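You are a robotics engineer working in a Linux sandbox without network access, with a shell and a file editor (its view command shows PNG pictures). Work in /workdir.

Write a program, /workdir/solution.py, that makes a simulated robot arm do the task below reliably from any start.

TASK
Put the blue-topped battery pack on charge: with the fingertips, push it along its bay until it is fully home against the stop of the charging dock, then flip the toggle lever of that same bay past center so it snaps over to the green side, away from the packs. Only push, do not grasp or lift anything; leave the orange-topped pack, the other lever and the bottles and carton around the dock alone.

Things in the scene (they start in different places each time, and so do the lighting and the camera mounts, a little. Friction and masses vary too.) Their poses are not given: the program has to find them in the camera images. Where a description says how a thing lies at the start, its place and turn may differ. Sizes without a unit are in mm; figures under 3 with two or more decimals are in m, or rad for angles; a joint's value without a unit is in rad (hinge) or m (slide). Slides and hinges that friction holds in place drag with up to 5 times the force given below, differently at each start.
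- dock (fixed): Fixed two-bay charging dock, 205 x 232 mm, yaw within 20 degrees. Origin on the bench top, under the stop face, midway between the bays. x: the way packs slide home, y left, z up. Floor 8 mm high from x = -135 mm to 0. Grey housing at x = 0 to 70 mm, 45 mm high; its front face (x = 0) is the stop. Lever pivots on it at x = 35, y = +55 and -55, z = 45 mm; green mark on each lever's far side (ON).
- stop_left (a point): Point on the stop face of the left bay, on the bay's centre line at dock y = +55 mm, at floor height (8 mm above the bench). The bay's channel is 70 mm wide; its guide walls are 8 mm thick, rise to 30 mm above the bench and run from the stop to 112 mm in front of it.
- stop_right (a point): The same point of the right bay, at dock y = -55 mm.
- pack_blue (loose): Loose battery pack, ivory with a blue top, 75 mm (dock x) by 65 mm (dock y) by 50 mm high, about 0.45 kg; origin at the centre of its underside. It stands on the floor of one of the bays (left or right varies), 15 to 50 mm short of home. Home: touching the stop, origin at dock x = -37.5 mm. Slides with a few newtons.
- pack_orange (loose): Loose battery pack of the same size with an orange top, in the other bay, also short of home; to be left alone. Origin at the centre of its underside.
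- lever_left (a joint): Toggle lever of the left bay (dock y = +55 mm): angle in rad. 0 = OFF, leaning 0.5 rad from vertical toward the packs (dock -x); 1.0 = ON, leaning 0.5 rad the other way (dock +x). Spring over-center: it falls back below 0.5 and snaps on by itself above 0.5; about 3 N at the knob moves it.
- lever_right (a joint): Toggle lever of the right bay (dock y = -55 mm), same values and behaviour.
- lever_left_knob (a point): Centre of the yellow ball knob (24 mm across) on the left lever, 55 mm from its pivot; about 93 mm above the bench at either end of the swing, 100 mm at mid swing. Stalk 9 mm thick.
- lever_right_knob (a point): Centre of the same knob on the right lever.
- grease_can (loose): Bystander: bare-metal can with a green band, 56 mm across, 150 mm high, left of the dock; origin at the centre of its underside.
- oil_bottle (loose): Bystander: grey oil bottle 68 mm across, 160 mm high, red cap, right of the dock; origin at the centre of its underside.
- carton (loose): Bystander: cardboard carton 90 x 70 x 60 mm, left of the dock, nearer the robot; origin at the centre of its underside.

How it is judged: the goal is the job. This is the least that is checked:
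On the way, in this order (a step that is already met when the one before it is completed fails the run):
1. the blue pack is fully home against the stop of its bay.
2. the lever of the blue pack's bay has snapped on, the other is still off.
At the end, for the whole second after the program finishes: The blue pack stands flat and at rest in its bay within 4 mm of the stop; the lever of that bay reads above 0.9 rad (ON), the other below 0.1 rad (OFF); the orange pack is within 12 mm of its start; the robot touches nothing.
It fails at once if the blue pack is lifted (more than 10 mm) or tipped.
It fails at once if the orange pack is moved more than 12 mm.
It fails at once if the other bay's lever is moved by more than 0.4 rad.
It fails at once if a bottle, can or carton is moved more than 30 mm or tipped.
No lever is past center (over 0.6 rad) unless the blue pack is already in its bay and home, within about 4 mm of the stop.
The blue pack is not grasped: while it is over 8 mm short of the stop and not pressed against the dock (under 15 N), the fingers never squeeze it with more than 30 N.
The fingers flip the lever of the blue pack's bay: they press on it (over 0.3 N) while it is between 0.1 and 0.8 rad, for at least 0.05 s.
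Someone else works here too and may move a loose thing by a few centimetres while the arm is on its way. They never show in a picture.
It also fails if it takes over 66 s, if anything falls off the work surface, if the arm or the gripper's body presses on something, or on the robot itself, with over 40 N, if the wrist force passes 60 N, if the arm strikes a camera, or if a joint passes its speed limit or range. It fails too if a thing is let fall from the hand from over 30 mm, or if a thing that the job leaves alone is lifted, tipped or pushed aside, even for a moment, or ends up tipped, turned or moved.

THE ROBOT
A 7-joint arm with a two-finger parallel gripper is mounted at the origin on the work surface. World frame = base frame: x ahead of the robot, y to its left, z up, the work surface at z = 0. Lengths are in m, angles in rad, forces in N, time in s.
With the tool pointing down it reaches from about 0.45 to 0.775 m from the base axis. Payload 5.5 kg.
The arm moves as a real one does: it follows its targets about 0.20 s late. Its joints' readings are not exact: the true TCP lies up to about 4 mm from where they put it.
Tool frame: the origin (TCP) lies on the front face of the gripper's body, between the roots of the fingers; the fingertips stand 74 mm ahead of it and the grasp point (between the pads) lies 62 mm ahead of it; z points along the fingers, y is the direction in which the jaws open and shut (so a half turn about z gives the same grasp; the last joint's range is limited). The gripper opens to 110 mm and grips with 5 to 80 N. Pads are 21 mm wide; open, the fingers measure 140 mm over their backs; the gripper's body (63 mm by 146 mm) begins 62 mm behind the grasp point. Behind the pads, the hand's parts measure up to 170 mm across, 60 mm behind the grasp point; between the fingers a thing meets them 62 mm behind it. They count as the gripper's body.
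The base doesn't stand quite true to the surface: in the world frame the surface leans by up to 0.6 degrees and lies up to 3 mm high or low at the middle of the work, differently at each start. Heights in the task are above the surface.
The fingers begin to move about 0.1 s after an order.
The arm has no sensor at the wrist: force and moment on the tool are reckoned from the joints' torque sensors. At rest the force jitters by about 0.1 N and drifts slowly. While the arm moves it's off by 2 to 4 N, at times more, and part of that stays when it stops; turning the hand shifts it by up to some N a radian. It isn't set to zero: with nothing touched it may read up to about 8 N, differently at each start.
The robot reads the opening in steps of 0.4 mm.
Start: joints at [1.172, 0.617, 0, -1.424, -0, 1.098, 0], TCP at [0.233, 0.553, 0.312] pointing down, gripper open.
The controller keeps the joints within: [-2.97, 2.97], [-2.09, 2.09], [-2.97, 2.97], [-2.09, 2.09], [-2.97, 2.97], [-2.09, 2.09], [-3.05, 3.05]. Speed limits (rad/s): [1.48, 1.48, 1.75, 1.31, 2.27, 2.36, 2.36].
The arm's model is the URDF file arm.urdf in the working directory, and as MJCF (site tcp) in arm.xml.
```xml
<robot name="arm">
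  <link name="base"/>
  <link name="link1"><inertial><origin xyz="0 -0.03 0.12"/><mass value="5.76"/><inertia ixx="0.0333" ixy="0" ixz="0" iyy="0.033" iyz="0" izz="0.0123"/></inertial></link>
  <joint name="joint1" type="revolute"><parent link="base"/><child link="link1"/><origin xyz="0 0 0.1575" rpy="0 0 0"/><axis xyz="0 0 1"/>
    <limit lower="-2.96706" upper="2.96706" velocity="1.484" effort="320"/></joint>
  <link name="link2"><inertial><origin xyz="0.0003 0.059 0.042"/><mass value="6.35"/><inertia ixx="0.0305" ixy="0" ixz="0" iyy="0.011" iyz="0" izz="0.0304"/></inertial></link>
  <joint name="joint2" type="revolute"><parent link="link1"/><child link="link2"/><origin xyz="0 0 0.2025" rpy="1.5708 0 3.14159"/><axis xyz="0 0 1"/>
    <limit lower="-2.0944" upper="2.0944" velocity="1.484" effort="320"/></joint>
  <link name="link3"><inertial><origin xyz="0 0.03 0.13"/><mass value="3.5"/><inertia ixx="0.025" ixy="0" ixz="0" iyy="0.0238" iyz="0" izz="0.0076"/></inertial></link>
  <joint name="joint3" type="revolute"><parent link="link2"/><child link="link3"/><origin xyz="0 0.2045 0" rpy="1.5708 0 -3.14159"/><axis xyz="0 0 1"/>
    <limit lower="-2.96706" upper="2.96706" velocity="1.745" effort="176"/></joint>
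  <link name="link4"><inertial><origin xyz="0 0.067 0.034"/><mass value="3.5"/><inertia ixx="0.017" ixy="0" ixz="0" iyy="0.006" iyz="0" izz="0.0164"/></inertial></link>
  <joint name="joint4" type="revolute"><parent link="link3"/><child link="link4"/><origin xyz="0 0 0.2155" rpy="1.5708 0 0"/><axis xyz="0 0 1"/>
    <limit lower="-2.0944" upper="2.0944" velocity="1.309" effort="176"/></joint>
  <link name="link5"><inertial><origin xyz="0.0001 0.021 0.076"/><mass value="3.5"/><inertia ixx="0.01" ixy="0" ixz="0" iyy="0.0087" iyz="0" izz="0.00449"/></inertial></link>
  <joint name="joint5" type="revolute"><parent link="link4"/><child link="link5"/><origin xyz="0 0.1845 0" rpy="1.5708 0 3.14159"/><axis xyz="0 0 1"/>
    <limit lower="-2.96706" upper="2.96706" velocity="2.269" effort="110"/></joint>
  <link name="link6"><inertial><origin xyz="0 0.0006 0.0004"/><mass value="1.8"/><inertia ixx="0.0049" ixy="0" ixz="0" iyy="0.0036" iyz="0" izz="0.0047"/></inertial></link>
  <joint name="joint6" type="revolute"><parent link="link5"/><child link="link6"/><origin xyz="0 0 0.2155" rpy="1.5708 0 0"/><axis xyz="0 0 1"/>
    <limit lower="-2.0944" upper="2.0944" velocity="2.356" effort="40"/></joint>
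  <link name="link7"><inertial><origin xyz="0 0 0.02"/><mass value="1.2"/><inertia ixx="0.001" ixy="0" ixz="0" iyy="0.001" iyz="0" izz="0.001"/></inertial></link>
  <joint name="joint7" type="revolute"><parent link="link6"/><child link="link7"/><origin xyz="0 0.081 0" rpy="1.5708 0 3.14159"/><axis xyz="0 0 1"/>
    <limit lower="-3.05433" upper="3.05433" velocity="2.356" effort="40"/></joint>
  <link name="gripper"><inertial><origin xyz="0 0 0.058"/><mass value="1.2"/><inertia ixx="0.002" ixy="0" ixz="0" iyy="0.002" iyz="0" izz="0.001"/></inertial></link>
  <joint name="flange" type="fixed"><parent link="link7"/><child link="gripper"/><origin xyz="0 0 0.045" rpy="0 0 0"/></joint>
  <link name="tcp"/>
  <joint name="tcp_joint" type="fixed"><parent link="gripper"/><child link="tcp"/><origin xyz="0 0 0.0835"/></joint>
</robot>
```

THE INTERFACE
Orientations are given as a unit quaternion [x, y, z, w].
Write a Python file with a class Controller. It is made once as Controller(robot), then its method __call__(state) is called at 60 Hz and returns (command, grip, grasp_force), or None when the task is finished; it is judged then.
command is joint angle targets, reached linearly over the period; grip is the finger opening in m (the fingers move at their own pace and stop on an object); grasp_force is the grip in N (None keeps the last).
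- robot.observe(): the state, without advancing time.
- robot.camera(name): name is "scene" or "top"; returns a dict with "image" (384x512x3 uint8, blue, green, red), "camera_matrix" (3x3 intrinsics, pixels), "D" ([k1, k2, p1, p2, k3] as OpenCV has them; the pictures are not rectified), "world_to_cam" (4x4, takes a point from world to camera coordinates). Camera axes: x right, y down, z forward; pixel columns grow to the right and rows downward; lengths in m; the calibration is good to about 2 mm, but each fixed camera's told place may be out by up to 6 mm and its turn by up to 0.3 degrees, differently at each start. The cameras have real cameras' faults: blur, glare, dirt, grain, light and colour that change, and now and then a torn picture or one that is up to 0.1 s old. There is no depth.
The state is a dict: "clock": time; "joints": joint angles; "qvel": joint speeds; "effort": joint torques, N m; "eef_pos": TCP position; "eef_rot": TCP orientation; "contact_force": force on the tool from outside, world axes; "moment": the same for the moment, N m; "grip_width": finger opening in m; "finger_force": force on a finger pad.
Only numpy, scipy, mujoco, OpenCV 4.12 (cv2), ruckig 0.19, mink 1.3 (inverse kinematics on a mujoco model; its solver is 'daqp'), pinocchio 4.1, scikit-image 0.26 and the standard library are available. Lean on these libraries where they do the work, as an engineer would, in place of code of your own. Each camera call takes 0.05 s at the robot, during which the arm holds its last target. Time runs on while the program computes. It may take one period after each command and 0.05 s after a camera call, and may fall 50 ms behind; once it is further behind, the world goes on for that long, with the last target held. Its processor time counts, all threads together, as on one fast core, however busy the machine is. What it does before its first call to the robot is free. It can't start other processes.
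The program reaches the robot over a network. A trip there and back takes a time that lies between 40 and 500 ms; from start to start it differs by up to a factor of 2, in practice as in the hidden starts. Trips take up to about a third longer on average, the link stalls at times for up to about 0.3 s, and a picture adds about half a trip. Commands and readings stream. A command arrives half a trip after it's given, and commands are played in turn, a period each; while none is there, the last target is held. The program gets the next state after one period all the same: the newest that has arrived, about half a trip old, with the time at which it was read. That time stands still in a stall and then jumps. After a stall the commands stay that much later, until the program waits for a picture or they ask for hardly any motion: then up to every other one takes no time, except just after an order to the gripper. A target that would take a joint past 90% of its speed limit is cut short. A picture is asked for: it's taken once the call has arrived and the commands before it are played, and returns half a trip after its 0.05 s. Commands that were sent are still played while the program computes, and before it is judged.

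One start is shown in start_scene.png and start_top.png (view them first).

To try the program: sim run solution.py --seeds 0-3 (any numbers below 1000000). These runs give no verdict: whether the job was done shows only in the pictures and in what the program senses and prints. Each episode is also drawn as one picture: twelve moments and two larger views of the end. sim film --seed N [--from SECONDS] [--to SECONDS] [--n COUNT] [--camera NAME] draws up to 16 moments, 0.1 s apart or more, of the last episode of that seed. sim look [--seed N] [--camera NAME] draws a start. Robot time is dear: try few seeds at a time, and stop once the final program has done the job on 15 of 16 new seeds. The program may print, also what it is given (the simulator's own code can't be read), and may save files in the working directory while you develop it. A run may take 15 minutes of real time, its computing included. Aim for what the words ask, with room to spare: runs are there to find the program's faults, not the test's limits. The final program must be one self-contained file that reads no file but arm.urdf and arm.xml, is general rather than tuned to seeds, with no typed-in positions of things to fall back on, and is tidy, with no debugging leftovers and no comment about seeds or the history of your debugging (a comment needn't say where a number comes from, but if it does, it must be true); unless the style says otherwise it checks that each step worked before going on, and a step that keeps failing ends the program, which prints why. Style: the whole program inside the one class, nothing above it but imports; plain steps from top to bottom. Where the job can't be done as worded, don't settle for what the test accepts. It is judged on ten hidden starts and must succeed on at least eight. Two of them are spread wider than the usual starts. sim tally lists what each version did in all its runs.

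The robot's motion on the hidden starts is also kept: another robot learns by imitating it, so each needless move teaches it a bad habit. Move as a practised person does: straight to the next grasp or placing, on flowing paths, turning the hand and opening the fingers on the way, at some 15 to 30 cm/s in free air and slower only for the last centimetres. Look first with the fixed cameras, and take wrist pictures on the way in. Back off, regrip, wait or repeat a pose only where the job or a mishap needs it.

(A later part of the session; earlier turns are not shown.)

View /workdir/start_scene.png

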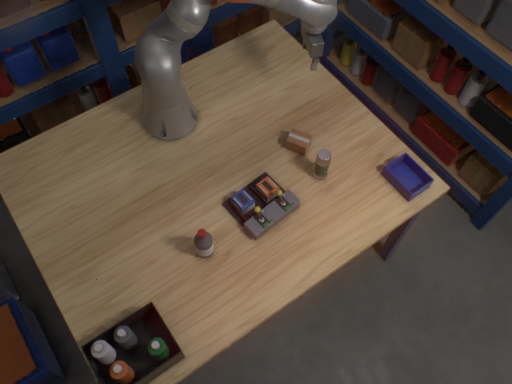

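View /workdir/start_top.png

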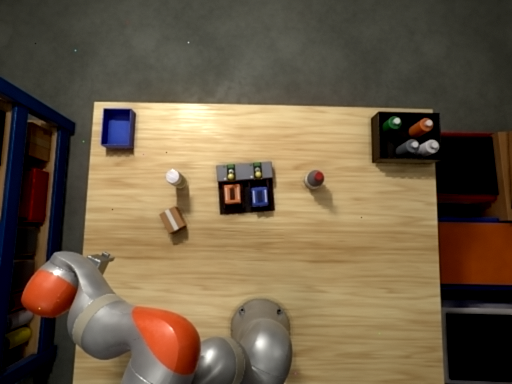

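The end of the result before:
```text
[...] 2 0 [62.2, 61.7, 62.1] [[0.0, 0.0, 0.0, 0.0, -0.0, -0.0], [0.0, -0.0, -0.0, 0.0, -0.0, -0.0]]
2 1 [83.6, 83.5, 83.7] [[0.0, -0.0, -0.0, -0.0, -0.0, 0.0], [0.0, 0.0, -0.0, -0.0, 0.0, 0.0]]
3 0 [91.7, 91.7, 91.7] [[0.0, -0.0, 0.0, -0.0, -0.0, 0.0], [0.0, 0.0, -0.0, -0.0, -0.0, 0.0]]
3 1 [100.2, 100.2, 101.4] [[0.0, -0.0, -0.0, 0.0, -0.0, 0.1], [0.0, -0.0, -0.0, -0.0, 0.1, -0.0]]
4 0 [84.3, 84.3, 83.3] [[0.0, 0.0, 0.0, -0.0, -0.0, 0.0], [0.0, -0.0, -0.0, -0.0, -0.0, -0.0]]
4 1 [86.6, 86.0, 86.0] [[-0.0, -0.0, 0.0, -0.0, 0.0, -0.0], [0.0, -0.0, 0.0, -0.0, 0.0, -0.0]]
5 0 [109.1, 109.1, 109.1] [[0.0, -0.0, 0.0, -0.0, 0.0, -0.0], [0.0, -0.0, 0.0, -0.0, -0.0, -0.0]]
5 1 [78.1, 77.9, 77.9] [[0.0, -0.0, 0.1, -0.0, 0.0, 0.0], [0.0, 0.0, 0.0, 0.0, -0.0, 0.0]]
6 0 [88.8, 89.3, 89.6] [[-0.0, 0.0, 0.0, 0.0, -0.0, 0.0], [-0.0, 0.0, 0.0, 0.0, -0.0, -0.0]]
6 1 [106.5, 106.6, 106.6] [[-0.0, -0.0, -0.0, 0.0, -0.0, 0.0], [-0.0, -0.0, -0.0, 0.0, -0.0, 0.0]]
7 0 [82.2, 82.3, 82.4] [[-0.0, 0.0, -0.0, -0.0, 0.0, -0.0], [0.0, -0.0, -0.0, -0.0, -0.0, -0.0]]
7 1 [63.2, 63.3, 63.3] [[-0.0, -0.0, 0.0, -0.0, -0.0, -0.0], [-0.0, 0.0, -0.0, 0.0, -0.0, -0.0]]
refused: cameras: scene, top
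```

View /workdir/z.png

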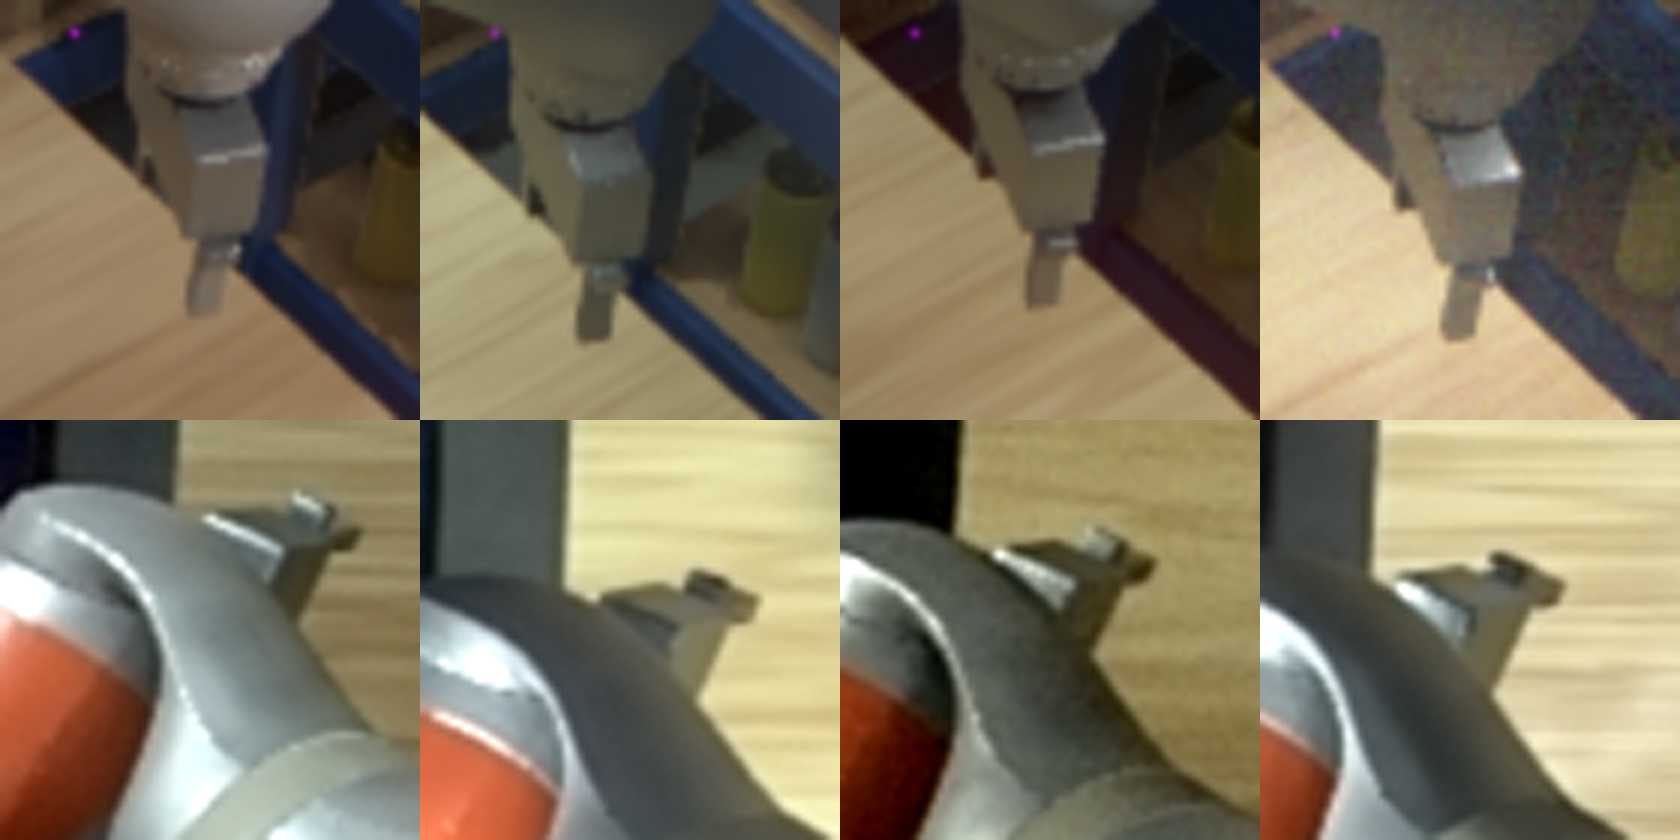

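```bash
cd /workdir; cat > proto.py <<'E'
import pickle,glob,cv2,numpy as np,time
from itertools import product
from scipy.optimize import minimize
cv2.setNumThreads(1)
def world(dock,P):
    x,y,a=dock; c,s=np.cos(a),np.sin(a)
    return np.asarray(P,float)@np.array([[c,s,0],[-s,c,0],[0,0,1]])+[x,y,0]
def proj(c,P):
    T=c['world_to_cam']; p=P@T[:3,:3].T+T[:3,3]; n=p[...,:2]/p[...,2:]; r=(n*n).sum(-1,keepdims=True); D=c['D'];K=c['camera_matrix']
    return n*(1+r*(D[0]+r*(D[1]+r*D[4])))*[K[0,0],K[1,1]]+K[:2,2]
def plan(c,dock,xs,ys,z):
    X,Y=np.meshgrid(xs,ys,indexing='ij')
    uv=proj(c,world(dock,np.dstack([X,Y,np.full_like(X,z)]))).astype(np.float32)
    return cv2.remap(c['image'],uv,None,cv2.INTER_CUBIC,borderMode=cv2.BORDER_REPLICATE)
PAL=np.array([[90,140,170],[20,20,20],[50,50,50],[100,100,100],[60,60,60],[30,30,30],[50,120,40],[140,50,35],[50,90,190],[50,170,190],[40,40,40]],np.uint8)
def shapes(side,gb,go):
    S=[(1,(-.135,0),(-.116,.116),(0,.008))]
    for y,g in((side*.055,gb),(-side*.055,go)): S.append((2,(-.075-g,-g),(y-.0325,y+.0325),(.03,.058)))
    S+=[(4,(0,.07),(-.116,.116),(0,.045)),(3,(0,.07),(-.116,.116),(.045,.045))]
    for y in(.055,-.055):
        S+=[(5,(.005,.054),(y-.015,y+.015),(.045,.045)),(6,(.054,.069),(y-.015,y+.015),(.045,.045))]
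    for l,y,g in((7,side*.055,gb),(8,-side*.055,go)):
        S+=[(l,(-.075-g,-g),(y-.0325,y+.0325),(.052,.058)),(10,(-.0375-g-.022,-.0375-g+.022),(y-.011,y+.011),(.058,.058))]
    return S
def render(c,dock,S,o,size,k):
    L=np.zeros(size,np.uint8)
    P=np.array([list(product(*s[1:])) for s in S])
    uv=((proj(c,world(dock,P))-o+.5)*k-.5)*16
    for s,p in zip(S,uv.round().astype(np.int32)): cv2.fillConvexPoly(L,cv2.convexHull(p),s[0],shift=4)
    for y in(.055,-.055):
        w=world(dock,[.0086,y,.0933]); T=c['world_to_cam']; r=.012*c['camera_matrix'][0,0]/(T[2,:3]@w+T[2,3])
        cv2.circle(L,tuple((((proj(c,w)-o+.5)*k-.5)*16).round().astype(int).tolist()),int(r*k*16),9,-1,shift=4)
    return L
def coarse(c):
    xs=np.arange(.25,.95,.005); ys=np.arange(-.45,.45,.005); I=plan(c,(0,0,0),xs,ys,.04)
    best=[]
    h=np.arange(-28,29)*.005
    for side in(1,-1):
        for a in np.radians(np.arange(-30,31,5)):
            d=(.62,0,a); L=render(c,d,shapes(side,.03,.03),np.zeros(2),(384,512),1)
            T=plan(dict(c,image=PAL[L]),(.62,0,0),h-.03,h,.04)
            _,m,_,(j,i)=cv2.minMaxLoc(cv2.matchTemplate(I,T,cv2.TM_CCOEFF_NORMED))
            best.append((m,side,xs[i+28]+.03,ys[j+28],a))
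    b=max(best); return b,max(x[0] for x in best if x[1]!=b[1])
def fine(c,b):
    side=b[1];k=3
    o=proj(c,world(b[2:],[-.03,0,.03])).round().astype(int)-45
    I=cv2.resize(c['image'][o[1]:o[1]+90,o[0]:o[0]+90],None,fx=k,fy=k,interpolation=cv2.INTER_CUBIC)
    F=cv2.cvtColor(I,cv2.COLOR_BGR2Lab).reshape(-1,3).T.astype(float)*np.array([[1],[2],[2]]); F-=F.mean(1,keepdims=True); F=np.ascontiguousarray(F); tot=(F*F).sum()
    def cost(p):
        L=render(c,(p[0],p[1],p[2]*10),shapes(side,p[3],p[4]),o,I.shape[:2],k).ravel().astype(np.intp)
        n=np.bincount(L)+1e-9
        return 1-sum((np.bincount(L,f)**2/n).sum() for f in F)/tot
    p0=np.array([b[2],b[3],b[4]/10,.03,.03])
    r=minimize(cost,p0,method='Nelder-Mead',options=dict(initial_simplex=p0+np.vstack([np.zeros(5),np.diag([.005,.005,.005,.012,.012])]),xatol=3e-4,fatol=1e-3))
    p=r.x; return (p[0],p[1],p[2]*10),p[3],p[4],r.fun,r.nfev
if __name__=='__main__':
  A=[[],[]];B=[[],[]];O=[[],[]]
  for f in sorted(glob.glob('data/g_*')):
    st,o=pickle.load(open(f,'rb'))
    for ci in(0,1):
      for j in (0,1):
        c=o[ci+2*j]; t=time.time(); b,alt=coarse(c); t1=time.time(); d,gb,go,fun,n=fine(c,b)
        print(c['name'].ljust(5),b[1],'%.2f %.2f'%(b[0],alt),np.round([d[0]*1e3,d[1]*1e3,np.degrees(d[2]),gb*1e3,go*1e3],1),'%.2f'%fun,n,'%.2f %.2f'%(t1-t,time.time()-t1))
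      A[ci].append(plan(c,d,np.arange(.1,-.16,-.0004),np.arange(.14,-.14,-.0004),.045))
      B[ci].append(plan(c,d,np.arange(.06,-.06,-.0004)-.0375-gb,np.arange(.07,-.07,-.0004)+b[1]*.055,.058))
      O[ci].append(plan(c,d,np.arange(.06,-.06,-.0004)-.0375-go,np.arange(.07,-.07,-.0004)-b[1]*.055,.058))
  im=np.hstack([np.vstack([np.mean(A[i],0),np.hstack([np.mean(B[i],0),np.mean(O[i],0)])[:,:700]]) for i in(0,1)])
  cv2.imwrite('z.png',np.clip(im*1.4,0,255))
E
python proto.py
```

View /workdir/z.png

```text
top   -1 0.78 0.69 [625.2 -88.1   2.9  24.3  47.9] 0.16 94 0.16 0.21
top   -1 0.78 0.69 [624.9 -88.1   2.9  25.   47.7] 0.16 93 0.15 0.12
scene -1 0.80 0.68 [627.4 -85.9   3.9  24.6  45.3] 0.26 91 0.14 0.11
scene -1 0.80 0.67 [627.3 -85.6   4.1  24.4  44.2] 0.27 84 0.14 0.10
top   -1 0.77 0.69 [620.1 164.7  17.   34.1  42.9] 0.17 73 0.14 0.09
top   -1 0.77 0.69 [620.1 164.7  17.   34.1  42.9] 0.17 73 0.14 0.09
scene -1 0.70 0.61 [631.3 153.8  16.4  38.   45. ] 0.29 110 0.14 0.13
scene -1 0.70 0.62 [631.7 153.7  16.8  37.9  45.4] 0.29 80 0.14 0.09
top   -1 0.83 0.73 [632.3  42.  -15.9  41.1  30.5] 0.15 78 0.14 0.09
top   -1 0.83 0.73 [632.3  41.8 -15.8  41.9  30.3] 0.15 83 0.14 0.10
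scene -1 0.82 0.70 [624.2  50.4 -15.6  39.3  32.4] 0.17 73 0.14 0.09
scene -1 0.82 0.70 [624.3  50.4 -15.6  39.7  33.5] 0.16 72 0.15 0.09
top   -1 0.77 0.65 [ 6.441e+02 -2.000e-01 -1.870e+01  3.530e+01  2.520e+01] 0.28 89 0.14 0.11
top   -1 0.77 0.65 [643.7   0.  -18.4  33.9  24.2] 0.28 85 0.14 0.11
scene -1 0.67 0.52 [628.2   5.7 -18.7  33.6  23.7] 0.38 88 0.15 0.11
scene -1 0.75 0.60 [628.8   5.3 -18.3  33.7  23.6] 0.29 86 0.15 0.10
top   -1 0.80 0.71 [550.8  11.7 -15.6  24.   30.3] 0.24 107 0.14 0.14
top   -1 0.80 0.71 [551.1  12.  -15.1  25.3  31.2] 0.25 77 0.14 0.10
scene -1 0.69 0.55 [538.6   8.2 -15.8  21.   32.5] 0.42 99 0.15 0.12
scene -1 0.71 0.58 [538.3   8.4 -15.8  20.9  32.1] 0.40 89 0.15 0.11
top   1 0.71 0.64 [494.  110.6  -8.7  48.4  47.5] 0.27 115 0.15 0.14
top   1 0.71 0.64 [493.7 111.   -8.5  47.5  48.1] 0.27 98 0.15 0.13
scene 1 0.64 0.55 [491.6 103.   -8.   50.1  50.7] 0.34 87 0.15 0.11
scene 1 0.64 0.55 [491.7 102.8  -8.   49.6  51.3] 0.34 91 0.15 0.11
top   1 0.81 0.67 [582.5 -11.3  -4.8  18.7  28.1] 0.22 141 0.14 0.18
top   1 0.82 0.68 [582.4 -11.5  -4.6  18.   28. ] 0.21 127 0.15 0.16
scene 1 0.73 0.55 [586.6  -7.3  -4.4  20.   30.2] 0.36 113 0.15 0.14
scene 1 0.73 0.55 [586.4  -7.2  -4.4  17.5  30. ] 0.36 127 0.15 0.16
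top   -1 0.81 0.73 [607.2  77.  -10.7  22.9  40.4] 0.14 86 0.14 0.11
top   -1 0.81 0.73 [607.2  77.  -10.7  22.9  40.4] 0.14 86 0.15 0.11
scene -1 0.82 0.68 [598.2  85.1 -10.5  21.5  39.8] 0.22 101 0.15 0.12
scene -1 0.82 0.68 [598.2  85.1 -10.5  22.2  39.8] 0.22 93 0.14 0.11
[ WARN:0@10.053] global loadsave.cpp:1063 imwrite_ Unsupported depth image for selected encoder is fallbacked to CV_8U.
```

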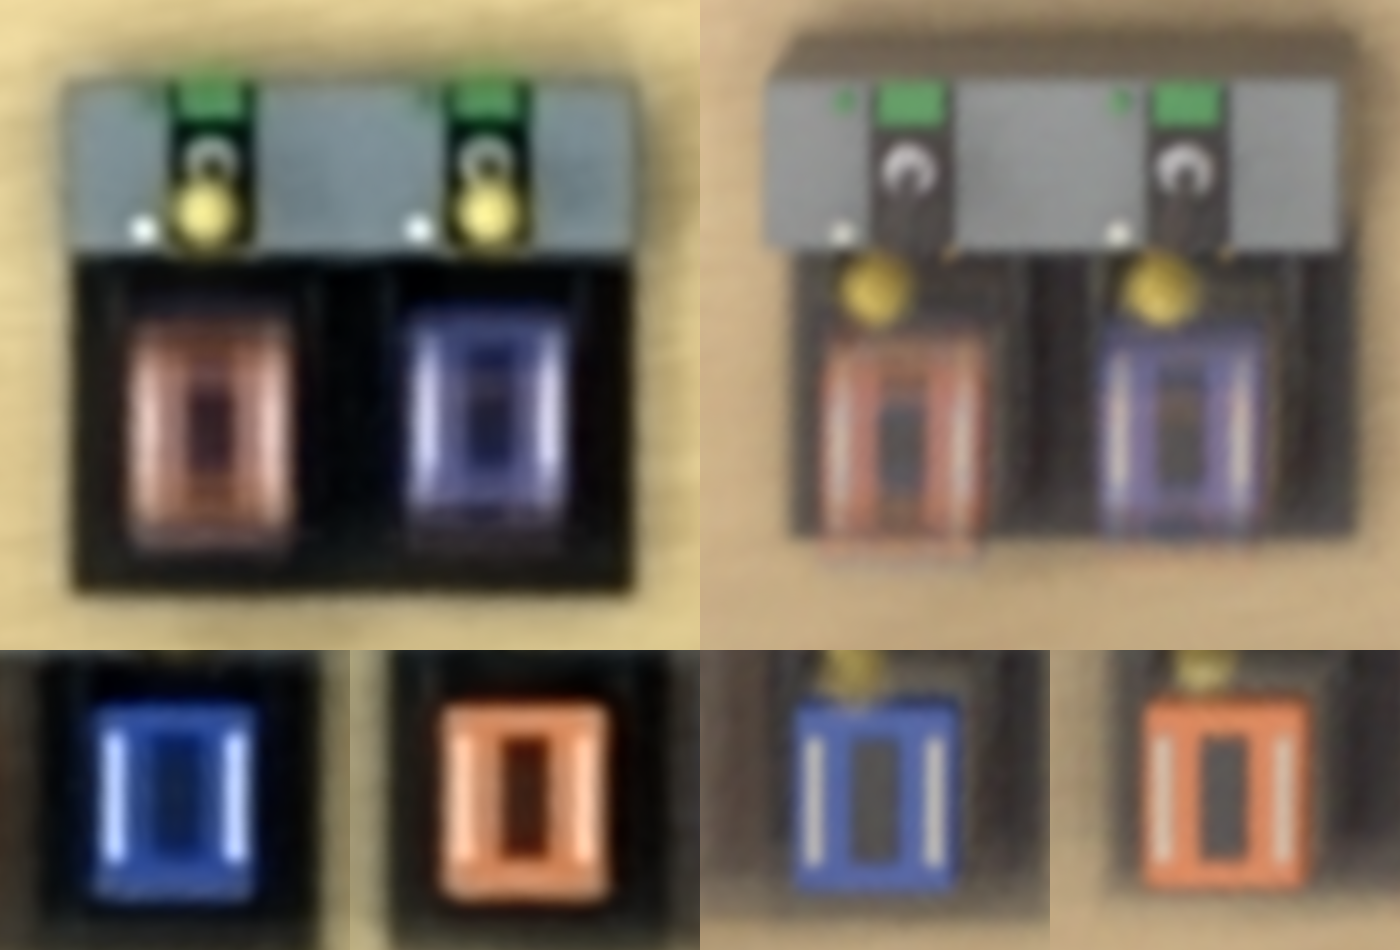

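```bash
cd /workdir; cat > solution.py <<'E'
import itertools
import os

import cv2
import mink
import mujoco
import numpy as np
from scipy.interpolate import BSpline
from scipy.optimize import minimize
from scipy.spatial.transform import Rotation


class Controller:
    """Pushes the blue pack home in its bay, then flips that bay's lever on.

    A dock pose is (x, y, yaw) in the world. A hand pose is (x, y, z, yaw, lean):
    the world place of the pushing spot on the fingers' leading face, the heading
    of the push, and how far the hand leans over in that heading.
    """

    # The dock and the packs, in the dock's frame.
    BAY_Y = 0.055
    PACK_LENGTH = 0.075
    PACK_TOP = 0.058
    KNOB_RADIUS = 0.012
    PIVOT_X, PIVOT_Z, LEVER_LENGTH = 0.035, 0.045, 0.055

    # The surfaces of the dock's picture model, and their rough colours (BGR).
    (BENCH, FLOOR, PACK_SIDE, HOUSING_SIDE, HOUSING_TOP, PLATE, GREEN,
     BLUE, ORANGE, LABEL, STRIPE, KNOB) = range(12)
    COLOURS = np.uint8([
        (90, 140, 170), (25, 25, 25), (50, 50, 50), (60, 60, 60), (100, 100, 100),
        (30, 30, 30), (50, 120, 40), (140, 50, 35), (50, 90, 190), (45, 45, 45),
        (150, 150, 150), (50, 170, 190)])

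    # The hand.
    PERIOD = 1 / 60
    SPOT = np.array([-0.0105, 0.0, 0.052])  # the pushing spot in the tool frame
    OPENING = 0.012         # a gap widens the pushing face, yet the knob can't pass
    HOVER_Z = 0.105         # the fingertips clear the packs
    LEVER_Z = 0.101         # the fingertips reach well below the knob's centre
    CLEARANCE = 0.024       # left behind the pack when coming down
    FREE_SPEED, NEAR_SPEED, PUSH_SPEED, CREEP_SPEED = 0.30, 0.15, 0.05, 0.010
    ACCELERATION = 0.7
    STOP_FORCE = 10.0
    BUMP_FORCE = 14.0
    SIGHT_ERROR = 0.014     # how far the cameras may misplace the dock
    HOME_GAP = 0.004
    TRIES = 3

    def __init__(self, robot):
        cv2.setNumThreads(1)
        self.robot = robot
        folder = os.path.dirname(os.path.abspath(__file__))
        path = "arm.xml" if os.path.exists("arm.xml") else os.path.join(folder, "arm.xml")
        model = mujoco.MjModel.from_xml_path(path)
        self.arm = mink.Configuration(model)
        self.tool_task = mink.FrameTask("tcp", "site", position_cost=1.0, orientation_cost=0.3)
        self.elbow_task = mink.PostureTask(model, cost=[0, 0, 0.03, 0, 0, 0, 0])
        self.elbow_task.set_target(np.zeros(7))
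        self.limits = [mink.ConfigurationLimit(model, min_distance_from_limits=0.02)]
        self.templates = self.make_templates()
        self.steps = self.job()

    def __call__(self, state):
        self.state = state
        try:
            joints = next(self.steps, None)
        except RuntimeError as reason:
            print(f"Giving up: {reason}")
            return None
        return None if joints is None else (joints, self.OPENING, 20.0)

    # ------------------------------------------------------------------ the job

    def job(self):
        self.arm.update(np.array(self.state["joints"]))
        self.target = self.measured_pose()
        self.find_dock()
        yield from self.reach_over_bay()
        yield from self.push_pack_home()
        yield from self.flip_lever()
        print("Done: the blue pack is home and its lever is on.")

    def find_dock(self):
        """Finds the dock, the blue pack's bay and the packs' gaps with both cameras."""
        for _ in range(self.TRIES):
            pictures = [self.robot.camera(name) for name in ("top", "scene")]
            score, self.side, rough = self.search_dock(pictures)
            top, scene = (self.fit_dock(picture, rough) for picture in pictures)
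            apart = np.abs(top - scene)
            if score > 0.4 and np.hypot(*apart[:2]) < 0.035 and apart[2] < 0.07:
                both = 0.6 * top + 0.4 * scene
                self.dock, self.gap = both[:3], both[3]
                self.scene_dock = scene[:3]
                print(f"Dock at {self.dock.round(3)}; the blue pack is in the "
                      f"{'left' if self.side > 0 else 'right'} bay, {self.gap * 1000:.0f} mm short.")
                return
        raise RuntimeError("the cameras do not agree on where the dock is")

    def reach_over_bay(self):
        """Swings over to just behind the blue pack, staying high until near the dock."""
        hover = self.behind_pack(self.HOVER_Z)
        high = hover.copy()
        high[2] = self.target[2] - 0.03
        high[:2] += 0.1 * (self.target[:2] - hover[:2])
        middle = (self.target + high) / 2
        middle[:2] *= 1.1
        yield from self.move([middle, high, hover], self.FREE_SPEED)

    def push_pack_home(self):
        """Comes down behind the pack, slides it on until the stop is felt, and checks by eye."""
        self.look_at_pack()
        for _ in range(self.TRIES):
            felt = yield from self.push_stroke()
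            self.look_at_pack()
            if felt is not None and self.gap < self.HOME_GAP:
                # The touch tells where the stop is better than the cameras do.
                self.dock[:2] = self.to_world(self.dock, [felt + self.PACK_LENGTH, 0, 0])[:2]
                return
            print(f"The pack is not shown to be home ({self.gap * 1000:.0f} mm short).")
        raise RuntimeError("the blue pack will not go home")

    def push_stroke(self):
        """One push. Returns the dock x of the fingers at the firm stop, or None."""
        start = self.behind_pack(self.PACK_TOP)
        lean = start[4]
        rear = -self.PACK_LENGTH - self.gap
        near_home = -self.PACK_LENGTH - self.SIGHT_ERROR
        if self.target[2] > self.PACK_TOP + 0.01:
            above = self.behind_pack(self.HOVER_Z - 0.01)
            low = self.behind_pack(self.PACK_TOP + 0.008)
            entry = [above, low, start]
        else:
            entry = []
        self.zero_force = self.force()
        end = self.bay_pose(near_home, self.PACK_TOP, lean)

        def speed(pose):
            near_pack = np.clip((self.along_bay(pose) - rear + self.CLEARANCE) / 0.012, 0, 1)
            return 0.10 + (self.PUSH_SPEED - 0.10) * near_pack

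        if self.along_bay(self.target) < near_home - 0.002 or entry:
            bumped = yield from self.move(entry + [end], speed, self.CREEP_SPEED, self.BUMP_FORCE)
        felt = yield from self.creep_to_stop(lean)
        back = self.along_bay(self.measured_pose()) - 0.010
        yield from self.move([self.bay_pose(back, self.PACK_TOP, lean)], self.NEAR_SPEED)
        return felt

    def creep_to_stop(self, lean):
        x = self.along_bay(self.target)
        while x < -self.PACK_LENGTH + 2 * self.SIGHT_ERROR:
            actual = self.along_bay(self.measured_pose())
            if self.zero_force[0] - self.force()[0] > self.STOP_FORCE:
                return actual
            x = max(x, min(x + self.CREEP_SPEED * self.PERIOD, actual + 0.005))
            yield self.aim(self.bay_pose(x, self.PACK_TOP, lean))
        return None

    def flip_lever(self):
        """Rises over the pack, pushes the knob through center, lifts away and checks by eye."""
        for _ in range(self.TRIES):
            x = self.along_bay(self.target)
            path = [self.bay_pose(x - 0.004, self.LEVER_Z + 0.012, self.target[4]),
                    self.bay_pose(-0.050, self.LEVER_Z + 0.004),
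                    self.bay_pose(-0.020, self.LEVER_Z),
                    self.bay_pose(self.PIVOT_X + 0.004, self.LEVER_Z)]

            def speed(pose):
                return np.interp(self.along_bay(pose), [-0.035, -0.010], [self.NEAR_SPEED, 0.06])

            yield from self.move(path, speed)
            yield from self.move([self.bay_pose(0.020, self.LEVER_Z + 0.045),
                                  self.bay_pose(-0.030, self.LEVER_Z + 0.075)], 0.2)
            yield from self.settle()
            if self.lever_is_on():
                return
        raise RuntimeError("the lever will not snap on")

    # ------------------------------------------------------------------- motion

    def behind_pack(self, z):
        x = -self.PACK_LENGTH - self.gap - self.CLEARANCE
        return self.bay_pose(x, z, self.bay_pose(x, self.PACK_TOP)[4])

    def bay_pose(self, x, z, lean=None):
        """The hand pose on the bay's centre line; by default as upright as the reach allows."""
        place = self.to_world(self.dock, [x, self.side * self.BAY_Y, z])
        if lean is None:
            leans = np.linspace(-0.5, 0.6, 111)
            wrists = [self.tool_pose([*place, self.dock[2], a]) @ [0, 0, -0.2095, 1] for a in leans]
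            reach = np.linalg.norm(np.array(wrists)[:, :3] - [0, 0, 0.36], axis=1)
            usable = leans[(reach > 0.432) & (reach < 0.80)]
            if not usable.size:
                raise RuntimeError("the dock is out of reach")
            lean = usable[np.abs(usable).argmin()]
        return np.array([*place, self.dock[2], lean])

    def along_bay(self, pose):
        return (pose[..., :2] - self.dock[:2]) @ [np.cos(self.dock[2]), np.sin(self.dock[2])]

    def tool_pose(self, pose):
        matrix = np.eye(4)
        matrix[:3, :3] = Rotation.from_euler("ZY", [pose[3], np.pi + pose[4]]).as_matrix()
        matrix[:3, 3] = pose[:3] - matrix[:3, :3] @ self.SPOT
        return matrix

    def measured_pose(self):
        turn = Rotation.from_quat(self.state["eef_rot"])
        ahead = turn.apply([-1, 0, 0])
        place = self.state["eef_pos"] + turn.apply(self.SPOT)
        return np.array([*place, np.arctan2(ahead[1], ahead[0]), -np.arcsin(ahead[2])])

    def force(self):
        """The force on the hand along the dock's axes."""
        return Rotation.from_euler("z", -self.dock[2]).apply(self.state["contact_force"])

    def aim(self, pose):
        """Makes a hand pose the target and returns the joint angles for it."""
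        self.target = pose
        self.tool_task.set_target(mink.SE3.from_matrix(self.tool_pose(pose)))
        for _ in range(2):
            step = mink.solve_ik(self.arm, [self.tool_task, self.elbow_task], self.PERIOD,
                                 "daqp", damping=1e-6, limits=self.limits)
            self.arm.integrate_inplace(step, self.PERIOD)
        return self.arm.q

    def move(self, corners, speed, end_speed=0.0, guard=np.inf):
        """Follows a smooth curve that rounds the corners and ends at the last one."""
        points = np.array([self.target, *corners])
        degree = min(3, len(corners))
        knots = np.pad(np.linspace(0, 1, len(points) - degree + 1), degree, "edge")
        poses = BSpline(knots, points, degree)(np.linspace(0, 1, 200))
        steps = np.diff(poses, axis=0) * [1, 1, 1, 0.2, 0.2]
        lengths = np.linalg.norm(steps, axis=1) + 1e-9
        bend = np.linalg.norm(np.diff(steps / lengths[:, None], axis=0), axis=1) / lengths[1:]
        speeds = np.minimum(speed(poses) if callable(speed) else speed,
                            np.sqrt(self.ACCELERATION / (np.pad(bend, 1) + 1e-6)))
        speeds[0], speeds[-1] = 0.0, end_speed
        gains = 2 * self.ACCELERATION * lengths
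        for i in range(len(lengths)):
            speeds[i + 1] = min(speeds[i + 1], np.sqrt(speeds[i] ** 2 + gains[i]))
        for i in reversed(range(len(lengths))):
            speeds[i] = min(speeds[i], np.sqrt(speeds[i + 1] ** 2 + gains[i]))
        times = np.append(0, np.cumsum(2 * lengths / (speeds[:-1] + speeds[1:])))
        for time in np.arange(self.PERIOD, times[-1] + self.PERIOD, self.PERIOD):
            if guard < np.inf and np.linalg.norm(self.force() - self.zero_force) > guard:
                return True
            yield self.aim(np.array([np.interp(time, times, column) for column in poses.T]))
        return False

    def settle(self):
        """Holds the target until the hand has nearly caught up with it."""
        for _ in range(90):
            if np.linalg.norm(self.measured_pose()[:3] - self.target[:3]) < 0.010:
                return
            yield self.aim(self.target)

    # ------------------------------------------------------------------- vision

    @staticmethod
    def to_world(dock, points):
        c, s = np.cos(dock[2]), np.sin(dock[2])
        return np.asarray(points) @ [[c, s, 0], [-s, c, 0], [0, 0, 1]] + [dock[0], dock[1], 0]

    @staticmethod
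    def to_pixels(picture, points):
        view = picture["world_to_cam"]
        pixels, _ = cv2.projectPoints(points.reshape(-1, 3), cv2.Rodrigues(view[:3, :3])[0],
                                      view[:3, 3], picture["camera_matrix"], picture["D"])
        return pixels.reshape(*points.shape[:-1], 2)

    def plan_view(self, picture, dock, xs, ys, z):
        """Resamples a picture on a level grid in the dock's frame: rows xs, columns ys."""
        grid = np.stack(np.meshgrid(xs, ys, [z], indexing="ij"), axis=-1)[:, :, 0]
        pixels = self.to_pixels(picture, self.to_world(dock, grid)).astype(np.float32)
        return cv2.remap(picture["image"], pixels, None, cv2.INTER_LINEAR,
                         borderMode=cv2.BORDER_REPLICATE)

    def knob_centre(self, side, angle):
        return np.array([self.PIVOT_X + self.LEVER_LENGTH * np.sin(angle - 0.5), side * self.BAY_Y,
                         self.PIVOT_Z + self.LEVER_LENGTH * np.cos(angle - 0.5)])

    def draw_dock(self, project, size, side, blue_gap, orange_gap):
        """Draws the dock, levers off, as a map of surfaces; project takes dock points to pixels."""
        packs = [(self.BLUE, -blue_gap - self.PACK_LENGTH / 2, side * self.BAY_Y),
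                 (self.ORANGE, -orange_gap - self.PACK_LENGTH / 2, -side * self.BAY_Y)]
        # Each box: surface, centre x and y, half length and width, bottom and top.
        boxes = [(self.FLOOR, -0.0675, 0, 0.0675, 0.116, 0, 0.008)]
        boxes += [(self.PACK_SIDE, x, y, 0.0375, 0.0325, 0.030, 0.058) for _, x, y in packs]
        boxes += [(self.HOUSING_SIDE, 0.035, 0, 0.035, 0.116, 0, 0.045),
                  (self.HOUSING_TOP, 0.035, 0, 0.035, 0.116, 0.045, 0.045)]
        for colour, x, y in packs:
            boxes += [(self.PLATE, 0.035, y, 0.034, 0.017, 0.045, 0.045),
                      (self.GREEN, 0.059, y, 0.008, 0.013, 0.045, 0.045),
                      (colour, x, y, 0.0375, 0.0325, 0.053, 0.058),
                      (self.LABEL, x, y, 0.025, 0.010, 0.058, 0.058),
                      (self.STRIPE, x, y - 0.024, 0.026, 0.0035, 0.058, 0.058),
                      (self.STRIPE, x, y + 0.024, 0.026, 0.0035, 0.058, 0.058)]
        corners = np.array([list(itertools.product((x - a, x + a), (y - b, y + b), heights))
                            for _, x, y, a, b, *heights in boxes])
        ball = self.KNOB_RADIUS * np.array(
            [d / np.linalg.norm(d) for d in itertools.product((-1, 0, 1), repeat=3) if any(d)])
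        knobs = np.array([self.knob_centre(bay, 0) + ball for bay in (1, -1)])
        surfaces = np.full(size, self.BENCH, np.uint8)
        names = [box[0] for box in boxes] + [self.KNOB] * 2
        for name, pixels in zip(names, [*project(corners), *project(knobs)]):
            outline = cv2.convexHull(np.int32(np.round(pixels * 16)))
            cv2.fillConvexPoly(surfaces, outline, name, shift=4)
        return surfaces

    def make_templates(self):
        """Plan views of the dock at 5 mm a pixel, for each yaw and each bay of the blue pack."""
        templates = []
        for side, yaw in itertools.product((1, -1), np.radians(np.arange(-35, 36, 5))):
            def project(points):
                return self.to_world((0.03, 0, yaw), points)[..., 1::-1] / 0.005 + 28
            surfaces = self.draw_dock(project, (57, 57), side, 0.03, 0.03)
            templates.append((side, yaw, cv2.GaussianBlur(self.COLOURS[surfaces], (0, 0), 1)))
        return templates

    def search_dock(self, pictures):
        """Searches the bench ahead of the arm. Returns the score, the blue bay and a rough pose."""
        xs, ys = np.arange(0.20, 0.95, 0.005), np.arange(-0.50, 0.50, 0.005)
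        plans = [self.plan_view(picture, (0, 0, 0), xs, ys, 0.04) for picture in pictures]
        found = []
        for side, yaw, template in self.templates:
            scores = np.mean([cv2.matchTemplate(plan, template, cv2.TM_CCOEFF_NORMED)
                              for plan in plans], axis=0)
            _, score, _, (column, row) = cv2.minMaxLoc(scores)
            found.append((score, side, (xs[row + 28] + 0.03, ys[column + 28], yaw)))
        return max(found)

    def fit_dock(self, picture, rough):
        """Fits (x, y, yaw, blue gap, orange gap) so that each drawn surface covers one colour."""
        zoom, size = 3, 90
        centre = self.to_pixels(picture, self.to_world(rough, [-0.03, 0, 0.03])).round()
        crop = cv2.getRectSubPix(picture["image"], (size, size), tuple(centre - 0.5))
        crop = cv2.resize(crop, None, fx=zoom, fy=zoom, interpolation=cv2.INTER_CUBIC)
        colours = cv2.cvtColor(crop, cv2.COLOR_BGR2Lab).reshape(-1, 3) * [1.0, 2.0, 2.0]
        colours -= colours.mean(axis=0)
        channels = np.ascontiguousarray(colours.T) / np.linalg.norm(colours)

        def misfit(guess):
            def project(points):
                pixels = self.to_pixels(picture, self.to_world(guess, points))
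                return (pixels - centre + size / 2 + 0.5) * zoom - 0.5
            surfaces = self.draw_dock(project, crop.shape[:2], self.side, *guess[3:])
            surfaces = surfaces.ravel().astype(np.intp)
            areas = np.maximum(np.bincount(surfaces), 1)
            return 1 - sum((np.bincount(surfaces, c) ** 2 / areas).sum() for c in channels)

        start = np.array([*rough, 0.03, 0.03])
        simplex = np.vstack([start, start + np.diag([0.006, 0.006, 0.05, 0.012, 0.012])])
        options = {"initial_simplex": simplex, "xatol": 0.001, "fatol": 0.0005, "maxfev": 200}
        return minimize(misfit, start, method="Nelder-Mead", options=options).x

    def look_at_pack(self):
        """Measures the blue pack's gap with the scene camera, which sees past the hand."""
        for _ in range(self.TRIES):
            score, gap, _ = self.find_pack(self.robot.camera("scene"))
            if score > 0.5:
                self.gap = gap
                return
        raise RuntimeError("the blue pack cannot be seen in its bay")

    def find_pack(self, picture):
        """Matches the pack's blue top along its bay. Returns the score, the gap and the offset."""
        xs = np.arange(-220, 25) / 1000
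        ys = np.arange(-60, 61) / 1000
        plan = self.plan_view(picture, self.scene_dock, xs, ys + self.side * self.BAY_Y, self.PACK_TOP)
        blue, _, red = cv2.split(plan.astype(np.float32))
        blueness = (blue - red) / (blue + red + 30)
        blueness = np.maximum(blueness, np.median(blueness))
        top = np.zeros((95, 81), np.float32)
        top[10:85, 8:73] = 1
        top[22:73, 30:51] = top[21:74, 13:20] = top[21:74, 61:68] = 0.3
        scores = cv2.matchTemplate(blueness, cv2.GaussianBlur(top, (0, 0), 3), cv2.TM_CCOEFF_NORMED)
        _, score, _, (column, row) = cv2.minMaxLoc(scores)
        return score, -xs[row + 47] - self.PACK_LENGTH / 2, ys[column + 40]

    def knob_yellowness(self, picture, side, angle):
        x, y, z = self.knob_centre(side, angle)
        spread = np.linspace(-0.006, 0.006, 5)
        plan = self.plan_view(picture, self.scene_dock, x + spread, y + spread, z)
        blue, green, red = plan.mean(axis=(0, 1))
        return (min(green, red) - blue) / (green + blue + 10)

    def lever_is_on(self):
        picture = self.robot.camera("scene")
        on, off = (self.knob_yellowness(picture, self.side, angle) for angle in (1.0, 0.0))
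        return on > off + 0.1
E
cat > tail.py <<'E'

import pickle as _pk, time as _tm
_Base = Controller
class _Rob:
    def __init__(s, r, log): s.r=r; s.log=log
    def observe(s): return s.r.observe()
    def camera(s, n):
        c=s.r.camera(n); s.log['pics'].append((len(s.log['rows']),n,c)); return c
class Controller(_Base):
    def __init__(s, robot):
        s.log={'pics':[],'rows':[]}; s.fn='logs/%d.pkl'%_tm.time_ns()
        _Base.__init__(s,_Rob(robot,s.log)); print(s.fn)
    def find_pack(s,p):
        r=_Base.find_pack(s,p); print('  t=%.2f pack'%s.state['clock'],np.round(r,4)); return r
    def knob_yellowness(s,p,a,b):
        r=_Base.knob_yellowness(s,p,a,b); print('  knob',a,b,round(r,2)); return r
    def __call__(s, st):
        t=_tm.process_time(); r=_Base.__call__(s,st)
        if not s.log['rows']: s.log['dock0']=getattr(s,'dock',np.zeros(3)).copy()
        s.log['rows'].append((st,s.target.copy(),s.measured_pose(),_tm.process_time()-t,None if r is None else r[0].copy()))
        if r is None:
            for k in('dock','scene_dock','side'): s.log[k]=getattr(s,k,None)
            _pk.dump(s.log,open(s.fn,'wb')); print('  touch shift mm',np.round((s.dock-s.log['dock0'])[:2]*1e3,1))
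        return r
E
mkdir -p logs; cat > off.py <<'E'
import pickle,glob,numpy as np,time
from solution import Controller
for f in sorted(glob.glob('data/g_*')):
    st,o=pickle.load(open(f,'rb'))
    class R:
        def camera(s,n): return o[0 if n=='top' else 1]
    c=Controller(R()); t=time.time(); sc,c.side,r=c.search_dock(o[:2]); t1=time.time(); a=c.fit_dock(o[0],r); b=c.fit_dock(o[1],r); t2=time.time()
    c.scene_dock=b[:3]; c.dock=b[:3]; p=c.find_pack(o[1]); t3=time.time()
    np.set_printoptions(suppress=True)
    print('%.2f'%sc,c.side,(a*1e3).round(1),(b*1e3).round(1),np.round(p,4),[round(float(c.knob_yellowness(o[1],s,g)),2) for s in(1,-1) for g in(0,1)],'%.2f %.2f %.3f'%(t1-t,t2-t1,t3-t2))
    c.gap=b[3]; t=time.time(); print(c.behind_pack(.058),time.time()-t)
E
python off.py
```

```text
0.72 -1 [624.7 -88.2  50.9  24.   47.6] [628.2 -85.5  66.7  24.7  44.7] [0.923  0.0245 0.    ] [0.31, 0.03, 0.31, 0.03] 0.20 0.34 0.008
[ 0.50846424 -0.14862852  0.058       0.06673872  0.        ] 0.001983642578125
0.62 -1 [620.  164.4 295.5  32.7  43.6] [633.4 154.4 287.6  41.3  47.3] [ 0.846   0.0345 -0.001 ] [0.24, -0.04, 0.27, -0.04] 0.20 0.30 0.007
[0.51441911 0.06184137 0.058      0.28762534 0.        ] 0.0019135475158691406
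0.76 -1 [ 632.4   42.3 -278.3   41.5   30.6] [ 624.4   50.9 -268.7   40.4   33.2] [0.9368 0.0385 0.    ] [0.33, 0.03, 0.35, 0.03] 0.21 0.25 0.007
[ 0.47547512  0.03485616  0.058      -0.26865472  0.        ] 0.0018696784973144531
0.65 -1 [ 643.8   -0.4 -330.7   31.9   24.6] [ 628.8    6.  -314.5   32.3   23.3] [0.8988 0.0305 0.001 ] [0.31, 0.02, 0.31, 0.01] 0.21 0.43 0.007
[ 0.4869276  -0.00566533  0.058      -0.31449492  0.        ] 0.004412651062011719
0.68 -1 [ 550.8   11.5 -272.    23.    31.9] [ 539.     7.9 -274.6   21.8   33.2] [0.8265 0.0225 0.    ] [0.32, -0.01, 0.31, -0.02] 0.21 0.33 0.007
[ 0.40786527 -0.01234395  0.058      -0.27457968  0.13      ] 0.0018782615661621094
0.61 1 [ 494.1  111.  -145.9   47.6   48.3] [ 491.5  103.5 -137.    48.4   49.7] [ 0.8643  0.0455 -0.001 ] [0.36, 0.01, 0.31, 0.02] 0.21 0.41 0.007
[ 0.35299341  0.1781446   0.058      -0.13697341  0.2       ] 0.002095937728881836
0.69 1 [582.6 -11.7 -84.6  17.5  28. ] [586.3  -7.1 -67.2  17.3  29.4] [0.7652 0.0175 0.    ] [0.32, 0.01, 0.31, 0.01] 0.22 0.41 0.007
[ 0.47399815  0.05555526  0.058      -0.06723902  0.        ] 0.002068758010864258
0.76 -1 [ 606.9   77.3 -183.6   22.6   39. ] [ 598.    85.2 -182.3   22.3   39.6] [0.8861 0.0225 0.    ] [0.24, -0.02, 0.26, -0.01] 0.21 0.38 0.007
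[ 0.46868819  0.05315612  0.058      -0.1823427   0.        ] 0.0021011829376220703
```

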